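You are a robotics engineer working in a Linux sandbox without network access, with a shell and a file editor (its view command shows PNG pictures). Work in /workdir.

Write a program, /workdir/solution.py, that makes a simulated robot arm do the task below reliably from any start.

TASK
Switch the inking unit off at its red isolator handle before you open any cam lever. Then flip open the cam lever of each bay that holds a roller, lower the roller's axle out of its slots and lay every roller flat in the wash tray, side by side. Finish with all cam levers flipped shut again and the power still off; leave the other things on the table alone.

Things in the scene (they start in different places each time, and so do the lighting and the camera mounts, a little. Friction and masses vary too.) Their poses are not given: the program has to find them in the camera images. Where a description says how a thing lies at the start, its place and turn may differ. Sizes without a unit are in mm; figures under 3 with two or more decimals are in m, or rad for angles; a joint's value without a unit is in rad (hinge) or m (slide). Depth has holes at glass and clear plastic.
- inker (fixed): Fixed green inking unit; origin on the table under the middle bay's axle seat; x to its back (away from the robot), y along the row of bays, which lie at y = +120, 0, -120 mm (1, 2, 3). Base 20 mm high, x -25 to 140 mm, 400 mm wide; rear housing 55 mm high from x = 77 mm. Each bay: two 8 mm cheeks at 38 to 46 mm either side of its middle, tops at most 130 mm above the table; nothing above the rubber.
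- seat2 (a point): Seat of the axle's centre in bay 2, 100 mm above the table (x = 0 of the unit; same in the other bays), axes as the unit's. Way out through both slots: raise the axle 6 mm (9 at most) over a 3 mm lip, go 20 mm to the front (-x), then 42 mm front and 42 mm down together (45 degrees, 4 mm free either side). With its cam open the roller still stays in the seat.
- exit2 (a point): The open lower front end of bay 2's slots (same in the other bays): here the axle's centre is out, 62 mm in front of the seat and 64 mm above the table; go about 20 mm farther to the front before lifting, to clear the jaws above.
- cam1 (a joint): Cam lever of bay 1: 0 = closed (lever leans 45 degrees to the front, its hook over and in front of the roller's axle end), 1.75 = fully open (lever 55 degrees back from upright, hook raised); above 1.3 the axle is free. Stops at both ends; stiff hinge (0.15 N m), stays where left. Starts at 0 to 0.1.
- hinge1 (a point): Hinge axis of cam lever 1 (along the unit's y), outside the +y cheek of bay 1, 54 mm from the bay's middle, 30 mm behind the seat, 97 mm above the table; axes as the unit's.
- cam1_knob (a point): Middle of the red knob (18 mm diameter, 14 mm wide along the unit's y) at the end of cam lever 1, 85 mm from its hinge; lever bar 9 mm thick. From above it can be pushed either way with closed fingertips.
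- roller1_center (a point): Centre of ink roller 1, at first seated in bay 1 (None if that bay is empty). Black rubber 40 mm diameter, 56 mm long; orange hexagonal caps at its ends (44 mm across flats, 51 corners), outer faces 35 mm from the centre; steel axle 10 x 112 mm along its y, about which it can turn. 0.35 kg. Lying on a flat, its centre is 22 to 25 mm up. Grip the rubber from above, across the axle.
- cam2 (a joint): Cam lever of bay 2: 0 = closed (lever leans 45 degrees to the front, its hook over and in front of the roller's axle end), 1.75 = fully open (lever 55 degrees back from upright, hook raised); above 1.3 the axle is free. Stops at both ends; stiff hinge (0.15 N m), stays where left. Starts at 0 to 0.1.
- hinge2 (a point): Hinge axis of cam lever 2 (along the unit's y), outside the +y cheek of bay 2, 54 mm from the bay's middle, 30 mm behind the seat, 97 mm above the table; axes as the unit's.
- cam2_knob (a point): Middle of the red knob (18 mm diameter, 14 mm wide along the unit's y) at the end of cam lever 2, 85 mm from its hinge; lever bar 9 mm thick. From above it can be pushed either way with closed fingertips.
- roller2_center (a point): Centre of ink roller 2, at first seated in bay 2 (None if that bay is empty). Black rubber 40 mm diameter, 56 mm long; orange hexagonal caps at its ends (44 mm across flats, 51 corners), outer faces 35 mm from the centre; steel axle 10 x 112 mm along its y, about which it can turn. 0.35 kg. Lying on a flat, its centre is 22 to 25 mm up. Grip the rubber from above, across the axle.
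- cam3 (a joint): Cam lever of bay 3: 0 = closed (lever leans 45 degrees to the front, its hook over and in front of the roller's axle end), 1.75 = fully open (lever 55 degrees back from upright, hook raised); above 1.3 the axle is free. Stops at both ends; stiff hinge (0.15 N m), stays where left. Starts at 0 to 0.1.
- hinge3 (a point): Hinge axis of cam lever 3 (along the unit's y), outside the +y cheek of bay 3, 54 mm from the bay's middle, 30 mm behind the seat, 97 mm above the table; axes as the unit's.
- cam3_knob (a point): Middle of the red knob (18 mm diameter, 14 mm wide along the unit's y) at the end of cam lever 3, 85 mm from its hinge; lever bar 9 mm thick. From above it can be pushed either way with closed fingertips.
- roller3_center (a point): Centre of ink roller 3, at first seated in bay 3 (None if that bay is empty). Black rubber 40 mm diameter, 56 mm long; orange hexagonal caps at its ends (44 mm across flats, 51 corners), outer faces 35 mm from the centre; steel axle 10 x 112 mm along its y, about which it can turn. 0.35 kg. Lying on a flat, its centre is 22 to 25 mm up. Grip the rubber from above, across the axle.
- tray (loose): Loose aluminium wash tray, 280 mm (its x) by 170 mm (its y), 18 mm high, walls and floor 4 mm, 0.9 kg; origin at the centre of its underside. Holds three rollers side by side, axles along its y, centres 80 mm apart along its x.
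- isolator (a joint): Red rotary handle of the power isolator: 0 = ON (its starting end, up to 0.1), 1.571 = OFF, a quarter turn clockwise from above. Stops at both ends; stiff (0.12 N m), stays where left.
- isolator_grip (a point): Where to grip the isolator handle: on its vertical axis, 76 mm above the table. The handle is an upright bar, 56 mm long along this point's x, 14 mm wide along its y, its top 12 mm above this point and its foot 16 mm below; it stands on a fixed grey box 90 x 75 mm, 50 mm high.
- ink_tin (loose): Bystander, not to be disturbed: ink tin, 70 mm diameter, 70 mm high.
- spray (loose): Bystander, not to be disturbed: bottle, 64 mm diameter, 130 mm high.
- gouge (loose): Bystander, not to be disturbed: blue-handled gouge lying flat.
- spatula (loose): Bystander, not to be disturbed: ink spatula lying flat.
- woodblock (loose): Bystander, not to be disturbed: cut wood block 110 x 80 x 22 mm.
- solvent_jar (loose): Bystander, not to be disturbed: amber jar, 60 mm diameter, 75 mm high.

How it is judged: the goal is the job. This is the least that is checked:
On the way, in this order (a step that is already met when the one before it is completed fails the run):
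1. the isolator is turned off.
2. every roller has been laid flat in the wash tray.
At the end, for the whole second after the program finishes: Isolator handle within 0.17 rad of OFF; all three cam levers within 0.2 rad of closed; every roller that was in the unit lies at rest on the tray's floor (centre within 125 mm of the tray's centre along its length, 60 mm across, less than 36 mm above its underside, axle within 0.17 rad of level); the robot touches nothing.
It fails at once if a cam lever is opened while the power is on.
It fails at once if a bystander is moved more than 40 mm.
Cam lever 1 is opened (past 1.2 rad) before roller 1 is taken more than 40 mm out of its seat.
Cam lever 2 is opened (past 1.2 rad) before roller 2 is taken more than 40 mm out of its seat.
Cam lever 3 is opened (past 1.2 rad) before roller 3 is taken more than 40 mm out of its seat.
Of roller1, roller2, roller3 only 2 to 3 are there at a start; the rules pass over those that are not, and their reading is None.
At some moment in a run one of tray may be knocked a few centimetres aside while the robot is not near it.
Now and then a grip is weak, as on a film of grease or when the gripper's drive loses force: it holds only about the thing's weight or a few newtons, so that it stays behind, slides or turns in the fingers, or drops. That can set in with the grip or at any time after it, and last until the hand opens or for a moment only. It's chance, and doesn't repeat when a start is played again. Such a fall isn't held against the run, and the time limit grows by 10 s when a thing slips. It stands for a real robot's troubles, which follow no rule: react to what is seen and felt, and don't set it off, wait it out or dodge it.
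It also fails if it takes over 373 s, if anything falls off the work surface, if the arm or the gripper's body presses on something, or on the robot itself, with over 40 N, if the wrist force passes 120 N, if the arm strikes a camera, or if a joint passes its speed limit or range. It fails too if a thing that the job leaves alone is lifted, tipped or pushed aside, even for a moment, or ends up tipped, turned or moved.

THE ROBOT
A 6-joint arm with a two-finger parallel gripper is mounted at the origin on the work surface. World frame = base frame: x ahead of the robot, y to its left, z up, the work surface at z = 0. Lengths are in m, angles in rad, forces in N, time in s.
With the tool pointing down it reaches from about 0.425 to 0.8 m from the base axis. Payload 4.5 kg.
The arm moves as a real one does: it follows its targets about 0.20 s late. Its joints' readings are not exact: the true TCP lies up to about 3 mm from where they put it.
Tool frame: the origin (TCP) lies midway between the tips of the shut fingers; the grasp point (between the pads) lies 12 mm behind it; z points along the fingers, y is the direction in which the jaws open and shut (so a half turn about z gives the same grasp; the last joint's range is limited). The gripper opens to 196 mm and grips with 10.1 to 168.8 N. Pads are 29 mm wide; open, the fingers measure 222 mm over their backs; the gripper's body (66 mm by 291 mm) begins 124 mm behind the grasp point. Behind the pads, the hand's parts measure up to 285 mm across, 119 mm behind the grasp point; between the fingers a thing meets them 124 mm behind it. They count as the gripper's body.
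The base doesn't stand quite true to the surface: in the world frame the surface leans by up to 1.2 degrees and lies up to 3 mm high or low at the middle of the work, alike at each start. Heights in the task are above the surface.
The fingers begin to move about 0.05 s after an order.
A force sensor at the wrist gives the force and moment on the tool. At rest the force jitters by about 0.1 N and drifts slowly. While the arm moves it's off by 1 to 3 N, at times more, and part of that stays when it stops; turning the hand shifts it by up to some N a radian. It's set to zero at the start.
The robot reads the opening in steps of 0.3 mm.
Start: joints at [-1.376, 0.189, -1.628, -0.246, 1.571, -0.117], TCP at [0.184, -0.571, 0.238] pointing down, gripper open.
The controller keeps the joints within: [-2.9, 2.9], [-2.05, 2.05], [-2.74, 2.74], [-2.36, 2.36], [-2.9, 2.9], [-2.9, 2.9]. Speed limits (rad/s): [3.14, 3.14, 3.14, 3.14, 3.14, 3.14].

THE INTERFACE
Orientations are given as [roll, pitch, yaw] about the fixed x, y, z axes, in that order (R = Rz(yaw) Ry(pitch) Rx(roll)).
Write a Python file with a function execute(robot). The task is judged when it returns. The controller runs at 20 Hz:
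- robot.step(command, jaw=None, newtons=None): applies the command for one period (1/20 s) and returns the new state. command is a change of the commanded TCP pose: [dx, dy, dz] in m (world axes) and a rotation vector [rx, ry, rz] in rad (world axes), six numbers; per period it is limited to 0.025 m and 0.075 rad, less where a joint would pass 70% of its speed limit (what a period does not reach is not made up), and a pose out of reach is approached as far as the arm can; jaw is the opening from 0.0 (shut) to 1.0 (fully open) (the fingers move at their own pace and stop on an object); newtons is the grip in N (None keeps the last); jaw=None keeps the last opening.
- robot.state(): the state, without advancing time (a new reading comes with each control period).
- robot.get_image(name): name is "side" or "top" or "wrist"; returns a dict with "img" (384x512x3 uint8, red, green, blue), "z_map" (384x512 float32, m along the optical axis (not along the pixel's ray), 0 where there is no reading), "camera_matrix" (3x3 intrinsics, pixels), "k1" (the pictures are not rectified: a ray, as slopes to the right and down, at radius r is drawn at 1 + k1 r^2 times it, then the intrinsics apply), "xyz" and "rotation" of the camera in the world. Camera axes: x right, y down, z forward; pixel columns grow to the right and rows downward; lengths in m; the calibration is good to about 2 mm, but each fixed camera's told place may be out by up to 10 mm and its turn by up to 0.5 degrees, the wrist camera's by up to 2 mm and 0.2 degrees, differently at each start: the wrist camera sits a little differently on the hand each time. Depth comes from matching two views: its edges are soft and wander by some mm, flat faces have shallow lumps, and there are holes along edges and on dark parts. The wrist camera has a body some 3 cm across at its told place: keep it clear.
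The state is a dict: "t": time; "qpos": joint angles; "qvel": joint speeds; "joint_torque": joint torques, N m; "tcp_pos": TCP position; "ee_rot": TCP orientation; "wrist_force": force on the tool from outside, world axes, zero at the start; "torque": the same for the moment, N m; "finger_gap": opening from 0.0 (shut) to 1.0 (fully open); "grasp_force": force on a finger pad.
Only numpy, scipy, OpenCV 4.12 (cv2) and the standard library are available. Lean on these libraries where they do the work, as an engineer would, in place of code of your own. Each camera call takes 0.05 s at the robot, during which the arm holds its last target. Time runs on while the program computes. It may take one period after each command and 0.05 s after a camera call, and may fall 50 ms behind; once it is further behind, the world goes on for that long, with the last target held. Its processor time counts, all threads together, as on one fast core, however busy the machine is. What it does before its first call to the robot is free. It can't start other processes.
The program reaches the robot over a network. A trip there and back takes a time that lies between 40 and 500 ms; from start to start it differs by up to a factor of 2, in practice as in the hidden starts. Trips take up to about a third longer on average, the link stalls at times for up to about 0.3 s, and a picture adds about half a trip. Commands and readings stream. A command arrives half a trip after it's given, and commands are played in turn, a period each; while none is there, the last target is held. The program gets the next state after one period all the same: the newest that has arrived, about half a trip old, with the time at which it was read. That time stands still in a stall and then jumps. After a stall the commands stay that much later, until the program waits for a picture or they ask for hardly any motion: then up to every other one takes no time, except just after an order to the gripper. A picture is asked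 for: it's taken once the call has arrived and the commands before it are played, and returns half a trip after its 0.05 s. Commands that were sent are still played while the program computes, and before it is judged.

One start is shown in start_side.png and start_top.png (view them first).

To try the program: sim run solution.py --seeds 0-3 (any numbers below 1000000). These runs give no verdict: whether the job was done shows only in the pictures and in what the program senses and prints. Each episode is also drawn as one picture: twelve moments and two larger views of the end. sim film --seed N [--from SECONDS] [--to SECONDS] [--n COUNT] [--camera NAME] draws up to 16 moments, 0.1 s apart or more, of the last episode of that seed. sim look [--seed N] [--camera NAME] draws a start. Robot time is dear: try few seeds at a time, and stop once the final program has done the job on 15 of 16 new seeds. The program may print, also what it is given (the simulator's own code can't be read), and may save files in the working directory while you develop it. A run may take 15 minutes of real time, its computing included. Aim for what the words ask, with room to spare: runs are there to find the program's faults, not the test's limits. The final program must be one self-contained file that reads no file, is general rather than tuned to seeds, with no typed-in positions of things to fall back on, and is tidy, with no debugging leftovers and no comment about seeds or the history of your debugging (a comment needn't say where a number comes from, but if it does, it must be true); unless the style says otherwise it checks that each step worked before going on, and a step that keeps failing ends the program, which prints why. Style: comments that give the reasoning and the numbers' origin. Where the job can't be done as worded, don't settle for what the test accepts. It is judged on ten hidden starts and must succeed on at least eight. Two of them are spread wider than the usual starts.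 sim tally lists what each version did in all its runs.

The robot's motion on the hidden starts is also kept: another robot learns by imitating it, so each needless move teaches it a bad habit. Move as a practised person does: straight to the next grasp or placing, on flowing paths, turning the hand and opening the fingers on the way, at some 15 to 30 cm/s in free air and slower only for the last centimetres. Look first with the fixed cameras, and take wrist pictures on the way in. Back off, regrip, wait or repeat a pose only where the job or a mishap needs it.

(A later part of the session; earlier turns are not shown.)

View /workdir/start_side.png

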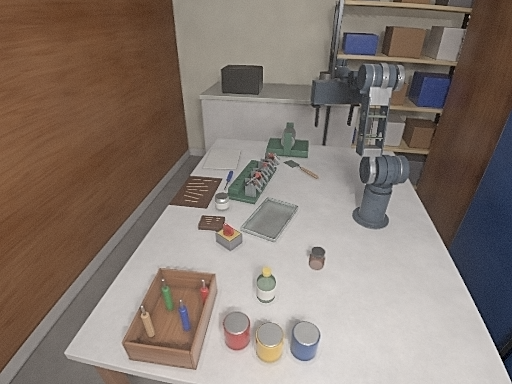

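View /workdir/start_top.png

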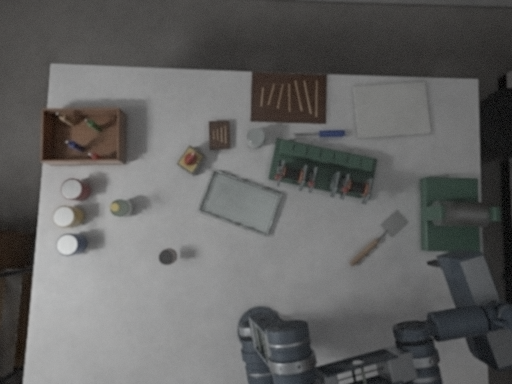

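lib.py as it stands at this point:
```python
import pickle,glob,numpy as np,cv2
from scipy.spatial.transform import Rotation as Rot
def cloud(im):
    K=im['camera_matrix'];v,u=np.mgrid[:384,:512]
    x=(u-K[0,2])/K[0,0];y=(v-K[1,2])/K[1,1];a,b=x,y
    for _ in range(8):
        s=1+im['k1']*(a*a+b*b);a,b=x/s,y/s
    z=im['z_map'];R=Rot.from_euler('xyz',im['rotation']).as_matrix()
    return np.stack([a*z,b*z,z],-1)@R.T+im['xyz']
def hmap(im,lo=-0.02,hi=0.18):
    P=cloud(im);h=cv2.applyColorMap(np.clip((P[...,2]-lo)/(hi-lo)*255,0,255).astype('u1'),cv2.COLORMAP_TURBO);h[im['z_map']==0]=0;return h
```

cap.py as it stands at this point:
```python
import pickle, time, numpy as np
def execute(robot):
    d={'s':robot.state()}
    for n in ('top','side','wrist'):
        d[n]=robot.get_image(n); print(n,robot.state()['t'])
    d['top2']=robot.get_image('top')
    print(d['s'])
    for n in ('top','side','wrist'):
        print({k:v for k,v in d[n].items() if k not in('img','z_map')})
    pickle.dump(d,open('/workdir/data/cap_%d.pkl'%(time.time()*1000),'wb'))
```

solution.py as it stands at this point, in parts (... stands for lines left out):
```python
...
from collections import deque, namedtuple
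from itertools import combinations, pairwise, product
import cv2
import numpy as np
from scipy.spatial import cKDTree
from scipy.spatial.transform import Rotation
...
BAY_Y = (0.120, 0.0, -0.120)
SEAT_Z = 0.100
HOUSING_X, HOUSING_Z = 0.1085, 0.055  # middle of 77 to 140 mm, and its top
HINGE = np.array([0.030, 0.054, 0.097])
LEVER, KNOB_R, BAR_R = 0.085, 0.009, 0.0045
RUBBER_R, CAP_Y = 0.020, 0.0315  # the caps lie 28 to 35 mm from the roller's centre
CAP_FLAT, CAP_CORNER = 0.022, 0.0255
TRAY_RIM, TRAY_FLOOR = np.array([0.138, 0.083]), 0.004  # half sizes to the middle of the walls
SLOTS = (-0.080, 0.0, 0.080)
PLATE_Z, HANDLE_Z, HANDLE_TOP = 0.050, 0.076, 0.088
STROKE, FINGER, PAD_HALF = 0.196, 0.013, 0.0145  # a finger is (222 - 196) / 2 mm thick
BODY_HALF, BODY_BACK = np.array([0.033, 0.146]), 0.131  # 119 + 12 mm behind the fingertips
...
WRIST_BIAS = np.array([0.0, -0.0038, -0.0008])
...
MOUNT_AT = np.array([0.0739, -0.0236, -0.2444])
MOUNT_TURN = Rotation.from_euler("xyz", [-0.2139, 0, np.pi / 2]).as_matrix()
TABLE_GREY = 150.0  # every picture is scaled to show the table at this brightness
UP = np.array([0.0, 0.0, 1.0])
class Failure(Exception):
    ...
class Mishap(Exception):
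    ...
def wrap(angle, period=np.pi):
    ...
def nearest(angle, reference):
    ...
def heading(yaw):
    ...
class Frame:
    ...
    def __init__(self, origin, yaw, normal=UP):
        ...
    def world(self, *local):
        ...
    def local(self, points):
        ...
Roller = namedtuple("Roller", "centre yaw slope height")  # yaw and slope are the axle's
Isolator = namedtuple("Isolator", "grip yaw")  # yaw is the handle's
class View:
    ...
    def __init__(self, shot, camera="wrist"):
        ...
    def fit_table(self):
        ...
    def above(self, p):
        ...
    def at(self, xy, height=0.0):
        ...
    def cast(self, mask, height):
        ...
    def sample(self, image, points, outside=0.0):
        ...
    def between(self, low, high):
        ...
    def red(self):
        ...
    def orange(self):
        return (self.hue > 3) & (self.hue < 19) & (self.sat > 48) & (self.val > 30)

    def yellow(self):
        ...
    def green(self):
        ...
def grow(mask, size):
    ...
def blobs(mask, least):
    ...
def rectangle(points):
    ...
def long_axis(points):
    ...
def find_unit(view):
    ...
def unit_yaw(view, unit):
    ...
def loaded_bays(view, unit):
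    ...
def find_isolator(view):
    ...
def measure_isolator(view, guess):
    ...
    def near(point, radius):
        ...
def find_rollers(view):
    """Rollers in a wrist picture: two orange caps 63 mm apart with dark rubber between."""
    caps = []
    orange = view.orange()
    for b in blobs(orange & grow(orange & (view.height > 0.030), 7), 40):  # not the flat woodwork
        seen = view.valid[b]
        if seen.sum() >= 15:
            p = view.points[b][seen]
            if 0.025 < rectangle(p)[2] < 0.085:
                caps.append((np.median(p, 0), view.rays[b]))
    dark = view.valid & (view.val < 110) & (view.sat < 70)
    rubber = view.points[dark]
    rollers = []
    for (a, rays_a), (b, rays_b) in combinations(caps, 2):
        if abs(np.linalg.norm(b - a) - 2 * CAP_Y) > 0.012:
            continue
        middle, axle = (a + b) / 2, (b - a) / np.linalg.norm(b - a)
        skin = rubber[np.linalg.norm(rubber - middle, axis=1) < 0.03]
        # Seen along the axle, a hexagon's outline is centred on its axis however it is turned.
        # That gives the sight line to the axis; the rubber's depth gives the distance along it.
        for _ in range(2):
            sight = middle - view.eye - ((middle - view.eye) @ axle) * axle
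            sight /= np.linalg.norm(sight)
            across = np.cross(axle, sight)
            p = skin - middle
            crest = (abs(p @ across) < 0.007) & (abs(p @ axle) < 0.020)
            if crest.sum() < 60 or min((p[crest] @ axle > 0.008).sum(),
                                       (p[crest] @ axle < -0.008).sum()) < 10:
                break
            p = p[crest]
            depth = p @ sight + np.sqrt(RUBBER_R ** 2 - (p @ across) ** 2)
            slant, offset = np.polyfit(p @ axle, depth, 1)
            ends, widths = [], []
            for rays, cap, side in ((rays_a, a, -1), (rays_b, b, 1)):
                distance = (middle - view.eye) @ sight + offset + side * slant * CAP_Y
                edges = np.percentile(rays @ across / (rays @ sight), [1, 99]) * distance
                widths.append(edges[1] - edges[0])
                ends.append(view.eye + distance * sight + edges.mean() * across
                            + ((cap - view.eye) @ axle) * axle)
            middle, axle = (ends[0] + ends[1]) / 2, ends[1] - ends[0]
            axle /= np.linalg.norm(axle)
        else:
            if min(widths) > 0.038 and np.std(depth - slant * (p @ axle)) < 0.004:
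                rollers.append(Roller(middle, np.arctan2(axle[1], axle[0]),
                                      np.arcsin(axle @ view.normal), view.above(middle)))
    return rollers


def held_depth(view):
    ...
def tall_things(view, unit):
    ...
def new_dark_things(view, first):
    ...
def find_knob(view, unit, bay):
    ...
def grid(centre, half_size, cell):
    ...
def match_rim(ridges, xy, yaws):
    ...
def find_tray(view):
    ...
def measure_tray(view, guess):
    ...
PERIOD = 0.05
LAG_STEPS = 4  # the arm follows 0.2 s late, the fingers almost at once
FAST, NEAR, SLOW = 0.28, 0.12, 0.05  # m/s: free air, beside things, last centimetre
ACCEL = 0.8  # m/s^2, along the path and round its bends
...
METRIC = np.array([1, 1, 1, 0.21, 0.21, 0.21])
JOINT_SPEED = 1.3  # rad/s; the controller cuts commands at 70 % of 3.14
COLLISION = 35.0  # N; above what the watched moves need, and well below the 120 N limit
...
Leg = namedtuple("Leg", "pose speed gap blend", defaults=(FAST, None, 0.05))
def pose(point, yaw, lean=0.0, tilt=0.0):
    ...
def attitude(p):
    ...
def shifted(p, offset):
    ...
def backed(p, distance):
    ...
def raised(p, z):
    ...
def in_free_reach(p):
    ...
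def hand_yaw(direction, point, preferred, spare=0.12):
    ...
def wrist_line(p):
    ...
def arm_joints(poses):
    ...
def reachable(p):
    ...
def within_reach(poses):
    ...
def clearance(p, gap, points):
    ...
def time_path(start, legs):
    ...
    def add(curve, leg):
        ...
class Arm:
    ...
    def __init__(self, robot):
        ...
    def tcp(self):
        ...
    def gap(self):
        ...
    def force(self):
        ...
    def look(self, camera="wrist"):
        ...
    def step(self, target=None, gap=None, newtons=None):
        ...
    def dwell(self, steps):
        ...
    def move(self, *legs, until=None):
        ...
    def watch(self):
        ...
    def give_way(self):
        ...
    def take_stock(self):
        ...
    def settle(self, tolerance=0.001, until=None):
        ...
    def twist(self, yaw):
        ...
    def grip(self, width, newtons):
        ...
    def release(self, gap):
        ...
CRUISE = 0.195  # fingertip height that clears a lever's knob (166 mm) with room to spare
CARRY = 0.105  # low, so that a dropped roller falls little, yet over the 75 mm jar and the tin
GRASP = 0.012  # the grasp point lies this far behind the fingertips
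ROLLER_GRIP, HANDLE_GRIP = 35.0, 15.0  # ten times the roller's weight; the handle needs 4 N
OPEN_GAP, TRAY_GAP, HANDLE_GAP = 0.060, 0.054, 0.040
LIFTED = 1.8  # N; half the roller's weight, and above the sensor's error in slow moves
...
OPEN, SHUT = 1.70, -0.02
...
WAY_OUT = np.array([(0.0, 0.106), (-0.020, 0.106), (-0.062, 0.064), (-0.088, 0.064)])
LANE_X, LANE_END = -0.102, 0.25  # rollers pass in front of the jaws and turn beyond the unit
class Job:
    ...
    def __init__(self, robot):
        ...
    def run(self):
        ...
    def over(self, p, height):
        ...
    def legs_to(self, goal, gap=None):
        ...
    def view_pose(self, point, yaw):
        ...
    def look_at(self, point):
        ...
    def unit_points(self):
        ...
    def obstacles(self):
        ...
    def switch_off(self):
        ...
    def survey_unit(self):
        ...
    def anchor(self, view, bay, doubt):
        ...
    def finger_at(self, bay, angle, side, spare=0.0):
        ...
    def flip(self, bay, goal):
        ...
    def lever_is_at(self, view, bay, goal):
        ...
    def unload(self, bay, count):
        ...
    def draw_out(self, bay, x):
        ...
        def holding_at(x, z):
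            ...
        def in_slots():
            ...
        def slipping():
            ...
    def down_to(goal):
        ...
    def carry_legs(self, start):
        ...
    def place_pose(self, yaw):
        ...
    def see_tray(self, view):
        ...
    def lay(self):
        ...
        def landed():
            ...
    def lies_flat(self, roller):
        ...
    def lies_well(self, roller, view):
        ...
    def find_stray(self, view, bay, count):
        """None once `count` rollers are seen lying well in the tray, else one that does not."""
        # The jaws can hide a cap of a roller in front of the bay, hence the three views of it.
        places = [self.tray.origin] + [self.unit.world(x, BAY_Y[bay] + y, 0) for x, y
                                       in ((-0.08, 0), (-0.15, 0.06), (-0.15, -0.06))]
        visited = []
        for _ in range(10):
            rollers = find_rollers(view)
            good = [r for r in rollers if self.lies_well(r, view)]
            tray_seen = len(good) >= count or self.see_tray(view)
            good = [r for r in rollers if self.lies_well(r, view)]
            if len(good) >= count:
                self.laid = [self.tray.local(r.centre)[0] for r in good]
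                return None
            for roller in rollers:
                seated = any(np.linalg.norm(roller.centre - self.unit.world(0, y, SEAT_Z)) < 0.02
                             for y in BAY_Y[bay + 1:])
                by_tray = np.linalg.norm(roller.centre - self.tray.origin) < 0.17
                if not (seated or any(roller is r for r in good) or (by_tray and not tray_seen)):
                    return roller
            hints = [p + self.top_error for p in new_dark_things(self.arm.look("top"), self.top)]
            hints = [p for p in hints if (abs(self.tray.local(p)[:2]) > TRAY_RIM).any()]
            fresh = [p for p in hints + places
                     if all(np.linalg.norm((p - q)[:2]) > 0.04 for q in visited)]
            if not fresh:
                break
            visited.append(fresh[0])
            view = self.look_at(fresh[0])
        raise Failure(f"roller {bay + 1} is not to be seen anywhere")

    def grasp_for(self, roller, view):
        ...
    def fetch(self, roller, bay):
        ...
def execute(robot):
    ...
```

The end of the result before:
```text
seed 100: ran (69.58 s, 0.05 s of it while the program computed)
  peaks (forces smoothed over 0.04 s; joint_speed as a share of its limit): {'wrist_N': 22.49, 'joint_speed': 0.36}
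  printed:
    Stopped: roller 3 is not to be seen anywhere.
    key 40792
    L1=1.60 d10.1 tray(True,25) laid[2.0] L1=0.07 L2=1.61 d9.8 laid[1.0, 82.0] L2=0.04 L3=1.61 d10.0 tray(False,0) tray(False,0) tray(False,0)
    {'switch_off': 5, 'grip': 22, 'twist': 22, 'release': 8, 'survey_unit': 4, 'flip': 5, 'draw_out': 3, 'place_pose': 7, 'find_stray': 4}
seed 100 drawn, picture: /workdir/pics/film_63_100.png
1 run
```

```bash
cd /workdir; python - <<'E'
from solution import *
import pickle
from lib import hmap
L,I,M=pickle.load(open('data/run_40792.pkl','rb'))
s=[i for i,m in M if m=='lay'][-1];J=[x for x in I if x[0]>s and x[1]=='wrist'][:2];out=[]
for x in J:
    v=View(x[2]);print(find_rollers(v));o=v.rgb[...,::-1].copy();o[v.orange()]=(255,0,255)
    orange=v.orange()
    for b in blobs(orange & grow(orange & (v.height > 0.030), 7), 20):
        p=v.points[b][v.valid[b]];print(len(b[0]),len(p),np.round(rectangle(p)[2:],3),np.median(p,0))
    out.append(np.hstack([k[40:250,100:430] for k in (x[2]['img'][...,::-1],o,hmap(x[2]))]))
cv2.imwrite('a.png',cv2.resize(np.vstack(out),None,fx=2,fy=2,interpolation=0))
E
```

View /workdir/a.png

```text
[Roller(centre=array([0.64770984, 0.27351693, 0.02548233]), yaw=np.float64(1.4972885163847818), slope=np.float64(-0.017420128017780912), height=np.float64(0.025181503930267485))]
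428 424 [0.048 0.012] [0.64588505 0.24267158 0.0434051 ]
454 445 [0.048 0.012] [0.5718057  0.24778526 0.04457736]
407 404 [0.052 0.011] [0.49343115 0.25479713 0.04588169]
366 352 [0.048 0.018] [0.6509906  0.30426234 0.04296581]
274 266 [0.046 0.014] [0.5734544  0.3088436  0.04666558]
213 200 [0.04  0.015] [0.4912994  0.31587583 0.04813491]
[Roller(centre=array([0.56702942, 0.27682067, 0.02633597]), yaw=np.float64(1.527204727543193), slope=np.float64(-0.009459156129448466), height=np.float64(0.02534370336595034)), Roller(centre=array([0.64558868, 0.27184005, 0.02453623]), yaw=np.float64(1.5026428362178574), slope=np.float64(-0.021987120066762296), height=np.float64(0.02477567805246824))]
425 418 [0.052 0.012] [0.56676614 0.24612077 0.04428282]
370 361 [0.04  0.011] [0.64271724 0.24144271 0.04133934]
400 376 [0.047 0.012] [0.4896338  0.25390202 0.04445612]
343 335 [0.041 0.015] [0.64582485 0.30285957 0.04328674]
313 299 [0.047 0.015] [0.5708978  0.30732122 0.04533631]
231 223 [0.042 0.013] [0.49021828 0.3150514  0.04743102]
```

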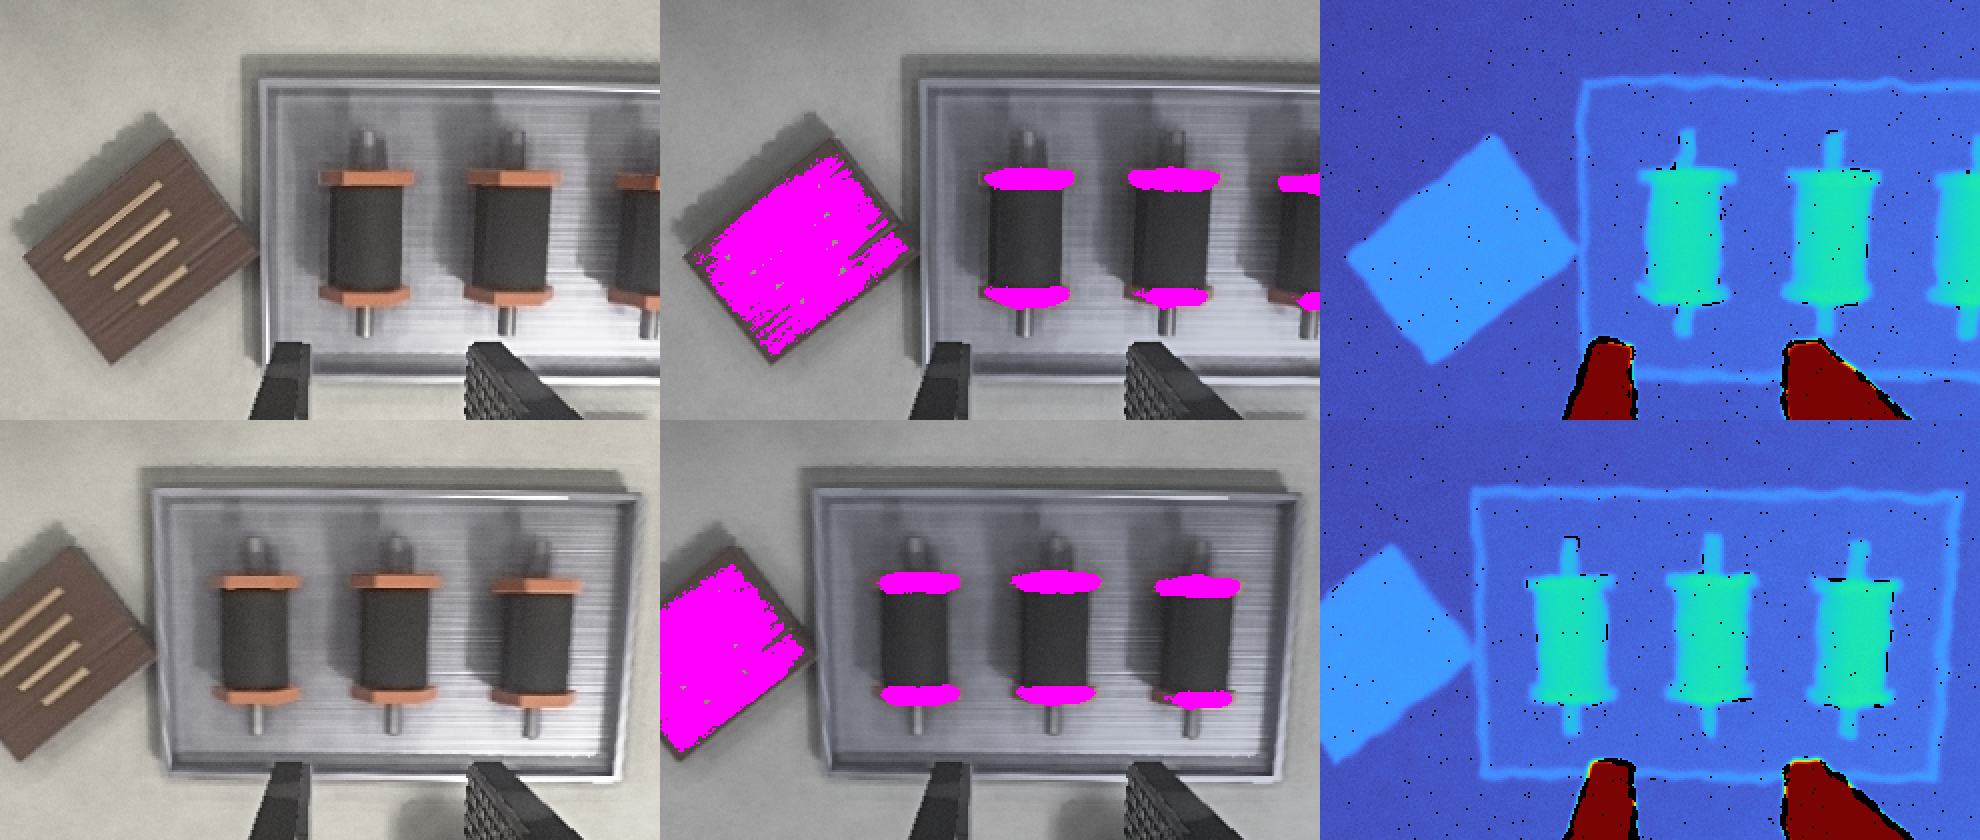

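```bash
cd /workdir; cp solution.py old.py; python - <<'E'
s=open('solution.py').read()
def R(a,b):
    global s
    assert s.count(a)==1,a
    s=s.replace(a,b)
R("""        return (self.hue > 3) & (self.hue < 19) & (self.sat > 48) & (self.val > 30)
""","""        \"\"\"In shade the caps look red, so the knobs are kept out by their height instead.\"\"\"
        warm = ((self.hue < 19) | (self.hue > 168)) & (self.sat > 42) & (self.val > 30)
        return warm & ~grow(self.height > 0.140, 7)
""")
R("0.025 < rectangle(p)[2] < 0.085","0.020 < rectangle(p)[2] < 0.085")
R("""            if crest.sum() < 60 or min((p[crest] @ axle > 0.008).sum(),
                                       (p[crest] @ axle < -0.008).sum()) < 10:
                break
""","""            if np.histogram(p[crest] @ axle, 5, (-0.020, 0.020))[0].min() < 8:
                break  # the rubber runs unbroken from cap to cap
""")
R("min(widths) > 0.038 and np.std(depth - slant * (p @ axle)) < 0.004","min(widths) > 0.025 and np.std(depth - slant * (p @ axle)) < 0.003")
R("""            hints = [p + self.top_error for p in new_dark""","""            if visited and tray_seen and len(self.laid) >= count:
                return None  # the new one is seen; one laid earlier is hidden, and none lies astray
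            hints = [p + self.top_error for p in new_dark""")
open('solution.py','w').write(s)
E
cat > cmp.py <<'E'
import solution as N,old as O,pickle,glob,numpy as np
src=open('stress.py').read();exec(src[src.index('rng='):src.index('for f in')])
tot=np.zeros((2,4),int);E=[]
for f in sorted(glob.glob('data/run*')):
    L,I,M=pickle.load(open(f,'rb'));u=N.find_unit(N.View(I[0][2],'top'))
    for i,n,sh in I[1:]:
        if n!='wrist':continue
        for k in range(4):
            d=deg(sh,k);A=O.find_rollers(O.View(d));B=N.find_rollers(N.View(d));tot[:,k]+=len(A),len(B)
            if k==0:base=B
            for nm,X,Y in (('old-only',A,B),('new-only',B,A if k==0 else base)):
                for r in X:
                    e=min([np.linalg.norm(r.centre-q.centre) for q in Y]+[9])
                    if e>.01:print(f[-9:-4],i,k,nm,(u.local(r.centre)*1000).round(),round(r.height*1000),round(r.slope,2))
                    elif r.height>.09 and nm=='new-only':E.append((k,e*1000))
E=np.array(E);print(tot,[np.percentile(E[E[:,0]==k,1],[50,95,100]).round(1) for k in range(4)])
E
python cmp.py
```

```text
39050 803 0 new-only [ 69. 411.  20.] 23 0.0
39806 1314 0 new-only [194. 416.  27.] 24 -0.01
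40082 40 0 new-only [ 0. -7. 90.] 99 -0.05
40620 1247 0 new-only [ 78. 413.  25.] 24 -0.01
40792 727 0 new-only [142. 441.  30.] 24 -0.0
40792 1134 0 new-only [144. 446.  31.] 25 -0.02
40792 1134 0 new-only [ 65. 466.  31.] 25 -0.03
40792 1147 0 new-only [ 64. 466.  31.] 25 0.01
41596 919 3 new-only [114. 438.  23.] 24 -0.01
41596 1274 0 new-only [ 36. 432.  24.] 24 -0.0
41790 1315 1 old-only [-18. 476.  19.] 24 0.0
41790 1315 2 old-only [-19. 475.  19.] 24 0.0
[[224 222 223 219]
 [233 232 232 232]] [array([0.2, 0.3, 0.4]), array([0.4, 0.6, 0.7]), array([0.1, 0.4, 0.5]), array([0.3, 0.9, 2.8])]
```

```bash
cd /workdir; awk 'length>100{print FNR": "$0}' solution.py; sim run solution.py --seeds 200-207 | grep -v -e printed: -e drawn
```

```text
seed 200: ran (50.51 s)
  peaks (forces smoothed over 0.04 s; joint_speed as a share of its limit): {'wrist_N': 32.59, 'joint_speed': 0.35}
    Done: power off, rollers in the tray, levers shut.
seed 201: ran (65.23 s, 0.06 s of it while the program computed)
  peaks (forces smoothed over 0.04 s; joint_speed as a share of its limit): {'wrist_N': 33.47, 'joint_speed': 0.35}
    Done: power off, rollers in the tray, levers shut.
seed 202: ran (63.8 s)
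  peaks (forces smoothed over 0.04 s; joint_speed as a share of its limit): {'wrist_N': 22.57, 'joint_speed': 0.36}
    Done: power off, rollers in the tray, levers shut.
seed 203: ran (64.18 s)
  peaks (forces smoothed over 0.04 s; joint_speed as a share of its limit): {'wrist_N': 21.63, 'joint_speed': 0.36}
    Done: power off, rollers in the tray, levers shut.
seed 204: ran (48.23 s, 0.07 s of it while the program computed)
  peaks (forces smoothed over 0.04 s; joint_speed as a share of its limit): {'wrist_N': 11.03, 'joint_speed': 0.36}
    Done: power off, rollers in the tray, levers shut.
seed 205: ran (73.15 s)
  peaks (forces smoothed over 0.04 s; joint_speed as a share of its limit): {'wrist_N': 38.46, 'joint_speed': 0.38}
    roller 1: the grip does not lift it
    Done: power off, rollers in the tray, levers shut.
seed 206: ran (72.98 s, 0.05 s of it while the program computed)
  peaks (forces smoothed over 0.04 s; joint_speed as a share of its limit): {'wrist_N': 41.24, 'joint_speed': 0.42}
    Done: power off, rollers in the tray, levers shut.
seed 207: ran (49.38 s, 0.06 s of it while the program computed)
  peaks (forces smoothed over 0.04 s; joint_speed as a share of its limit): {'wrist_N': 38.02, 'joint_speed': 0.4}
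    Done: power off, rollers in the tray, levers shut.
8 run
```

```bash
cd /workdir; sim run solution.py --seeds 208-215 | grep -v -e printed: -e drawn; sim tally | tail -5; python - <<'E'
import cv2,glob,numpy as np
for name,S in (('a',range(200,208)),('b',range(208,216))):
    I=[cv2.imread(sorted(glob.glob('pics/film_*_%d.png'%s))[-1]) for s in S]
    I=[cv2.resize(i[770:1020,720:1100],None,fx=1.35,fy=1.35,interpolation=cv2.INTER_CUBIC) for i in I]
    cv2.imwrite(name+'.png',np.vstack([np.hstack(I[:4]),np.hstack(I[4:])]))
cv2.imwrite('c.png',np.vstack([cv2.imread('a.png'),cv2.imread('b.png')]))
E
```

View /workdir/c.png

```text
seed 208: ran (48.19 s, 0.06 s of it while the program computed)
  peaks (forces smoothed over 0.04 s; joint_speed as a share of its limit): {'wrist_N': 29.9, 'joint_speed': 0.36}
    Done: power off, rollers in the tray, levers shut.
seed 209: ran (66.95 s, 0.06 s of it while the program computed)
  peaks (forces smoothed over 0.04 s; joint_speed as a share of its limit): {'wrist_N': 23.45, 'joint_speed': 0.36}
    Done: power off, rollers in the tray, levers shut.
seed 210: ran (50.44 s)
  peaks (forces smoothed over 0.04 s; joint_speed as a share of its limit): {'wrist_N': 26.58, 'joint_speed': 0.36}
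    Done: power off, rollers in the tray, levers shut.
seed 211: ran (53.9 s, 0.05 s of it while the program computed)
  peaks (forces smoothed over 0.04 s; joint_speed as a share of its limit): {'wrist_N': 39.6, 'joint_speed': 0.35}
    Done: power off, rollers in the tray, levers shut.
seed 212: ran (70.5 s)
  peaks (forces smoothed over 0.04 s; joint_speed as a share of its limit): {'wrist_N': 39.09, 'joint_speed': 0.36}
    roller 1: the grip does not lift it
    Done: power off, rollers in the tray, levers shut.
seed 213: ran (51.8 s, 0.05 s of it while the program computed)
  peaks (forces smoothed over 0.04 s; joint_speed as a share of its limit): {'wrist_N': 15.19, 'joint_speed': 0.36}
    Done: power off, rollers in the tray, levers shut.
seed 214: ran (49.47 s, 0.05 s of it while the program computed)
  peaks (forces smoothed over 0.04 s; joint_speed as a share of its limit): {'wrist_N': 34.84, 'joint_speed': 0.36}
    Done: power off, rollers in the tray, levers shut.
seed 215: ran (51.33 s)
  peaks (forces smoothed over 0.04 s; joint_speed as a share of its limit): {'wrist_N': 14.68, 'joint_speed': 0.36}
    Done: power off, rollers in the tray, levers shut.
8 run
version 14, idle.py: 1 runs, on seeds 0; peak wrist force 0 N, highest fall 0 mm, largest shift of a thing to be left alone 0 mm
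version 15, dev.py: 1 runs, on seeds 0; peak wrist force 12 N, highest fall 0 mm, largest shift of a thing to be left alone 17 mm
version 16, solution.py: 8 runs, on seeds 100-107; peak wrist force 38 N, highest fall 0 mm, largest shift of a thing to be left alone 16 mm
version 17, dev.py: 1 runs, on seeds 100; peak wrist force 22 N, highest fall 0 mm, largest shift of a thing to be left alone 16 mm
version 18, solution.py as it stands: 16 runs, on seeds 200-215; peak wrist force 41 N, highest fall 2 mm, largest shift of a thing to be left alone 0 mm
```

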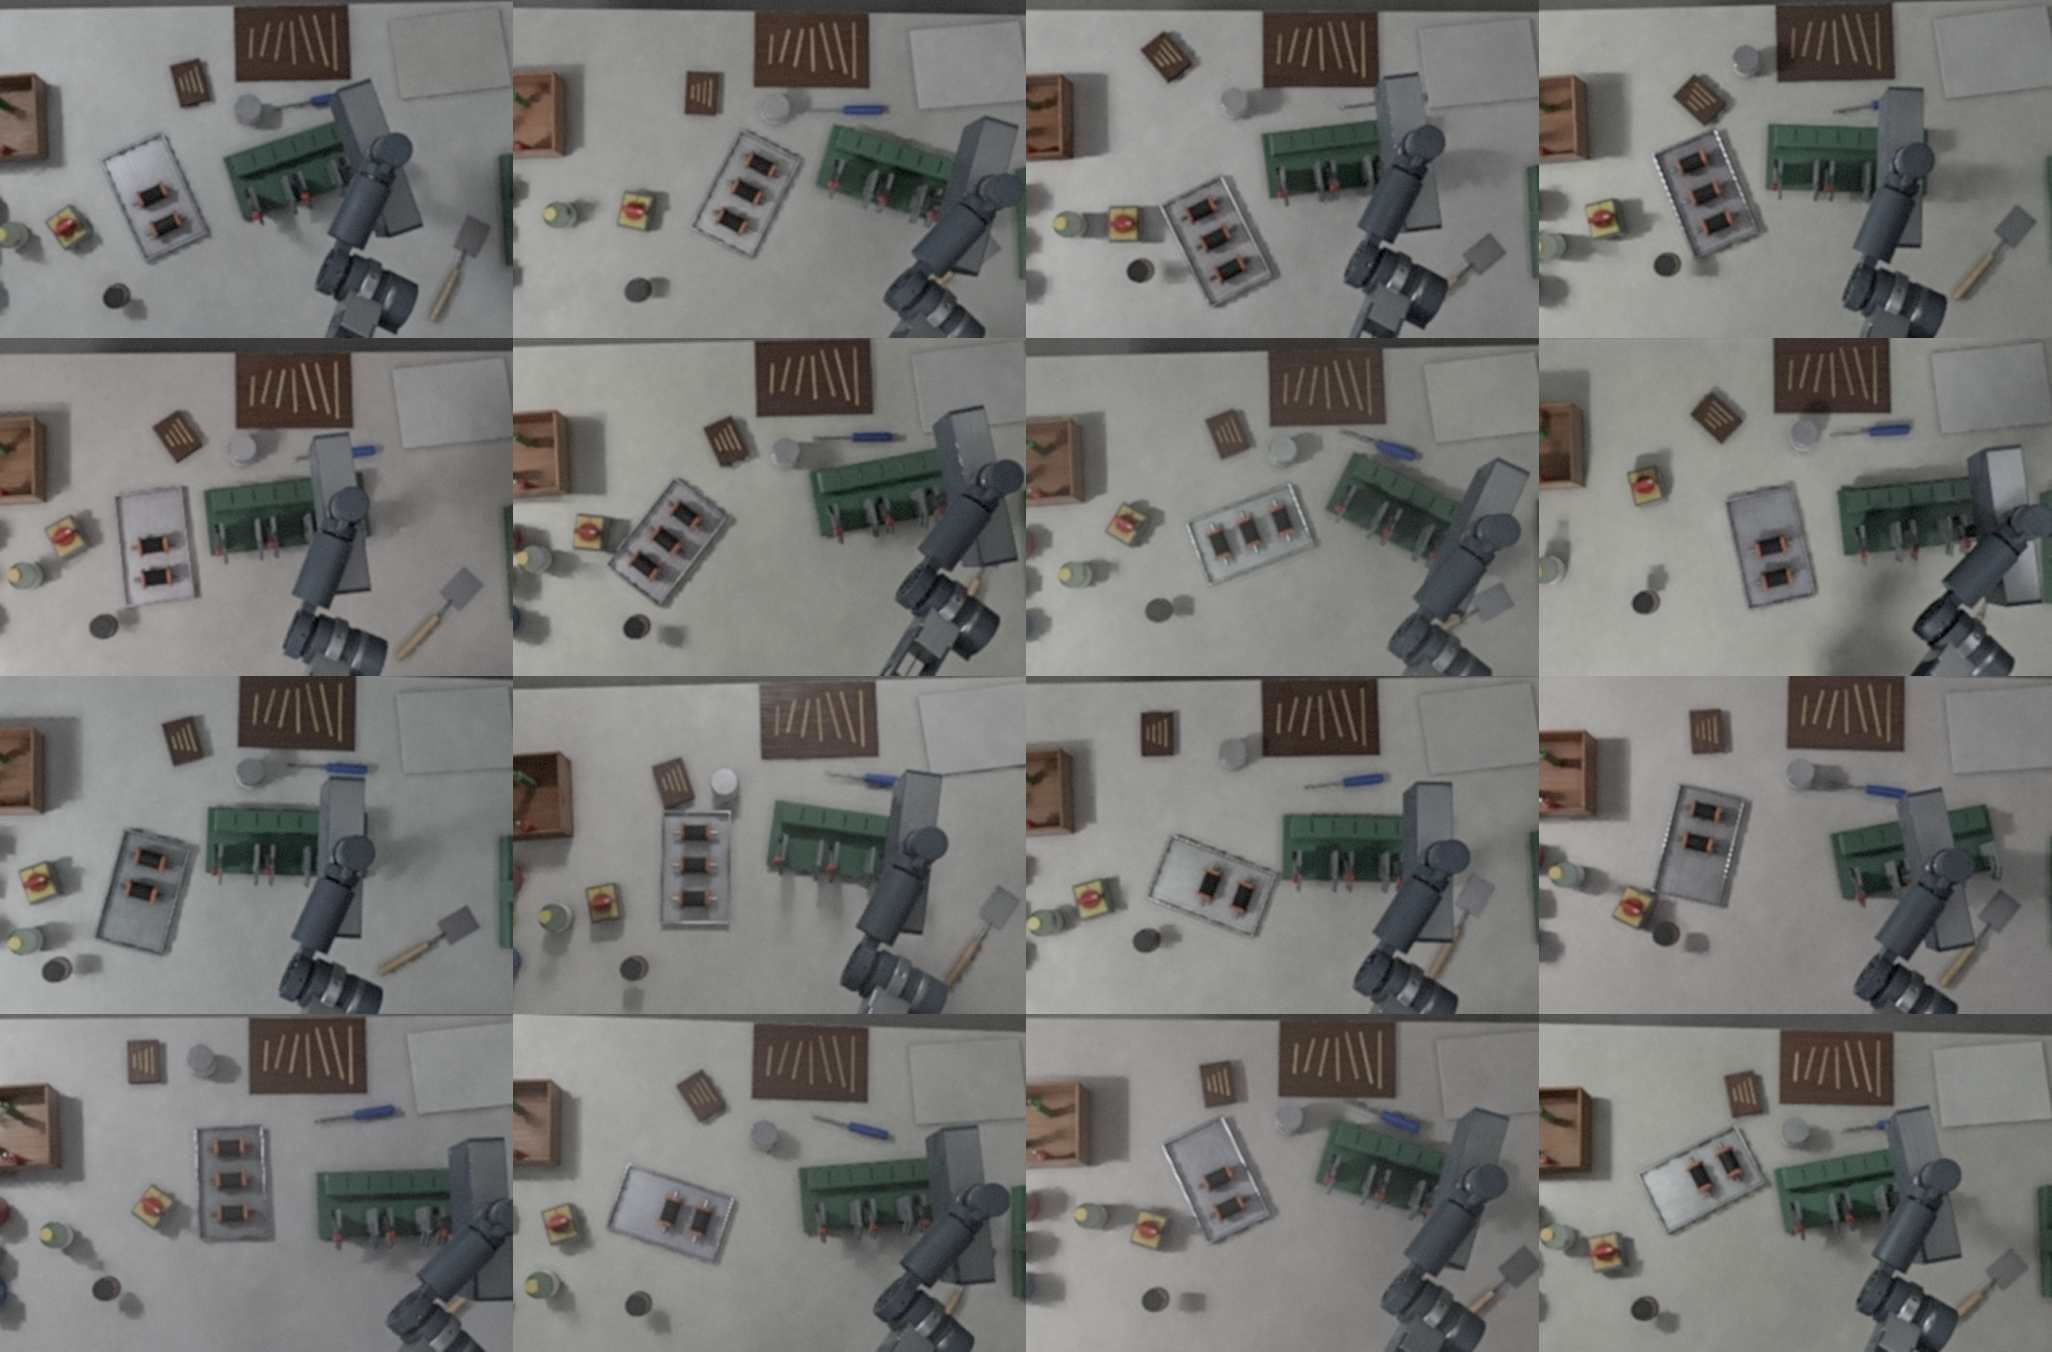

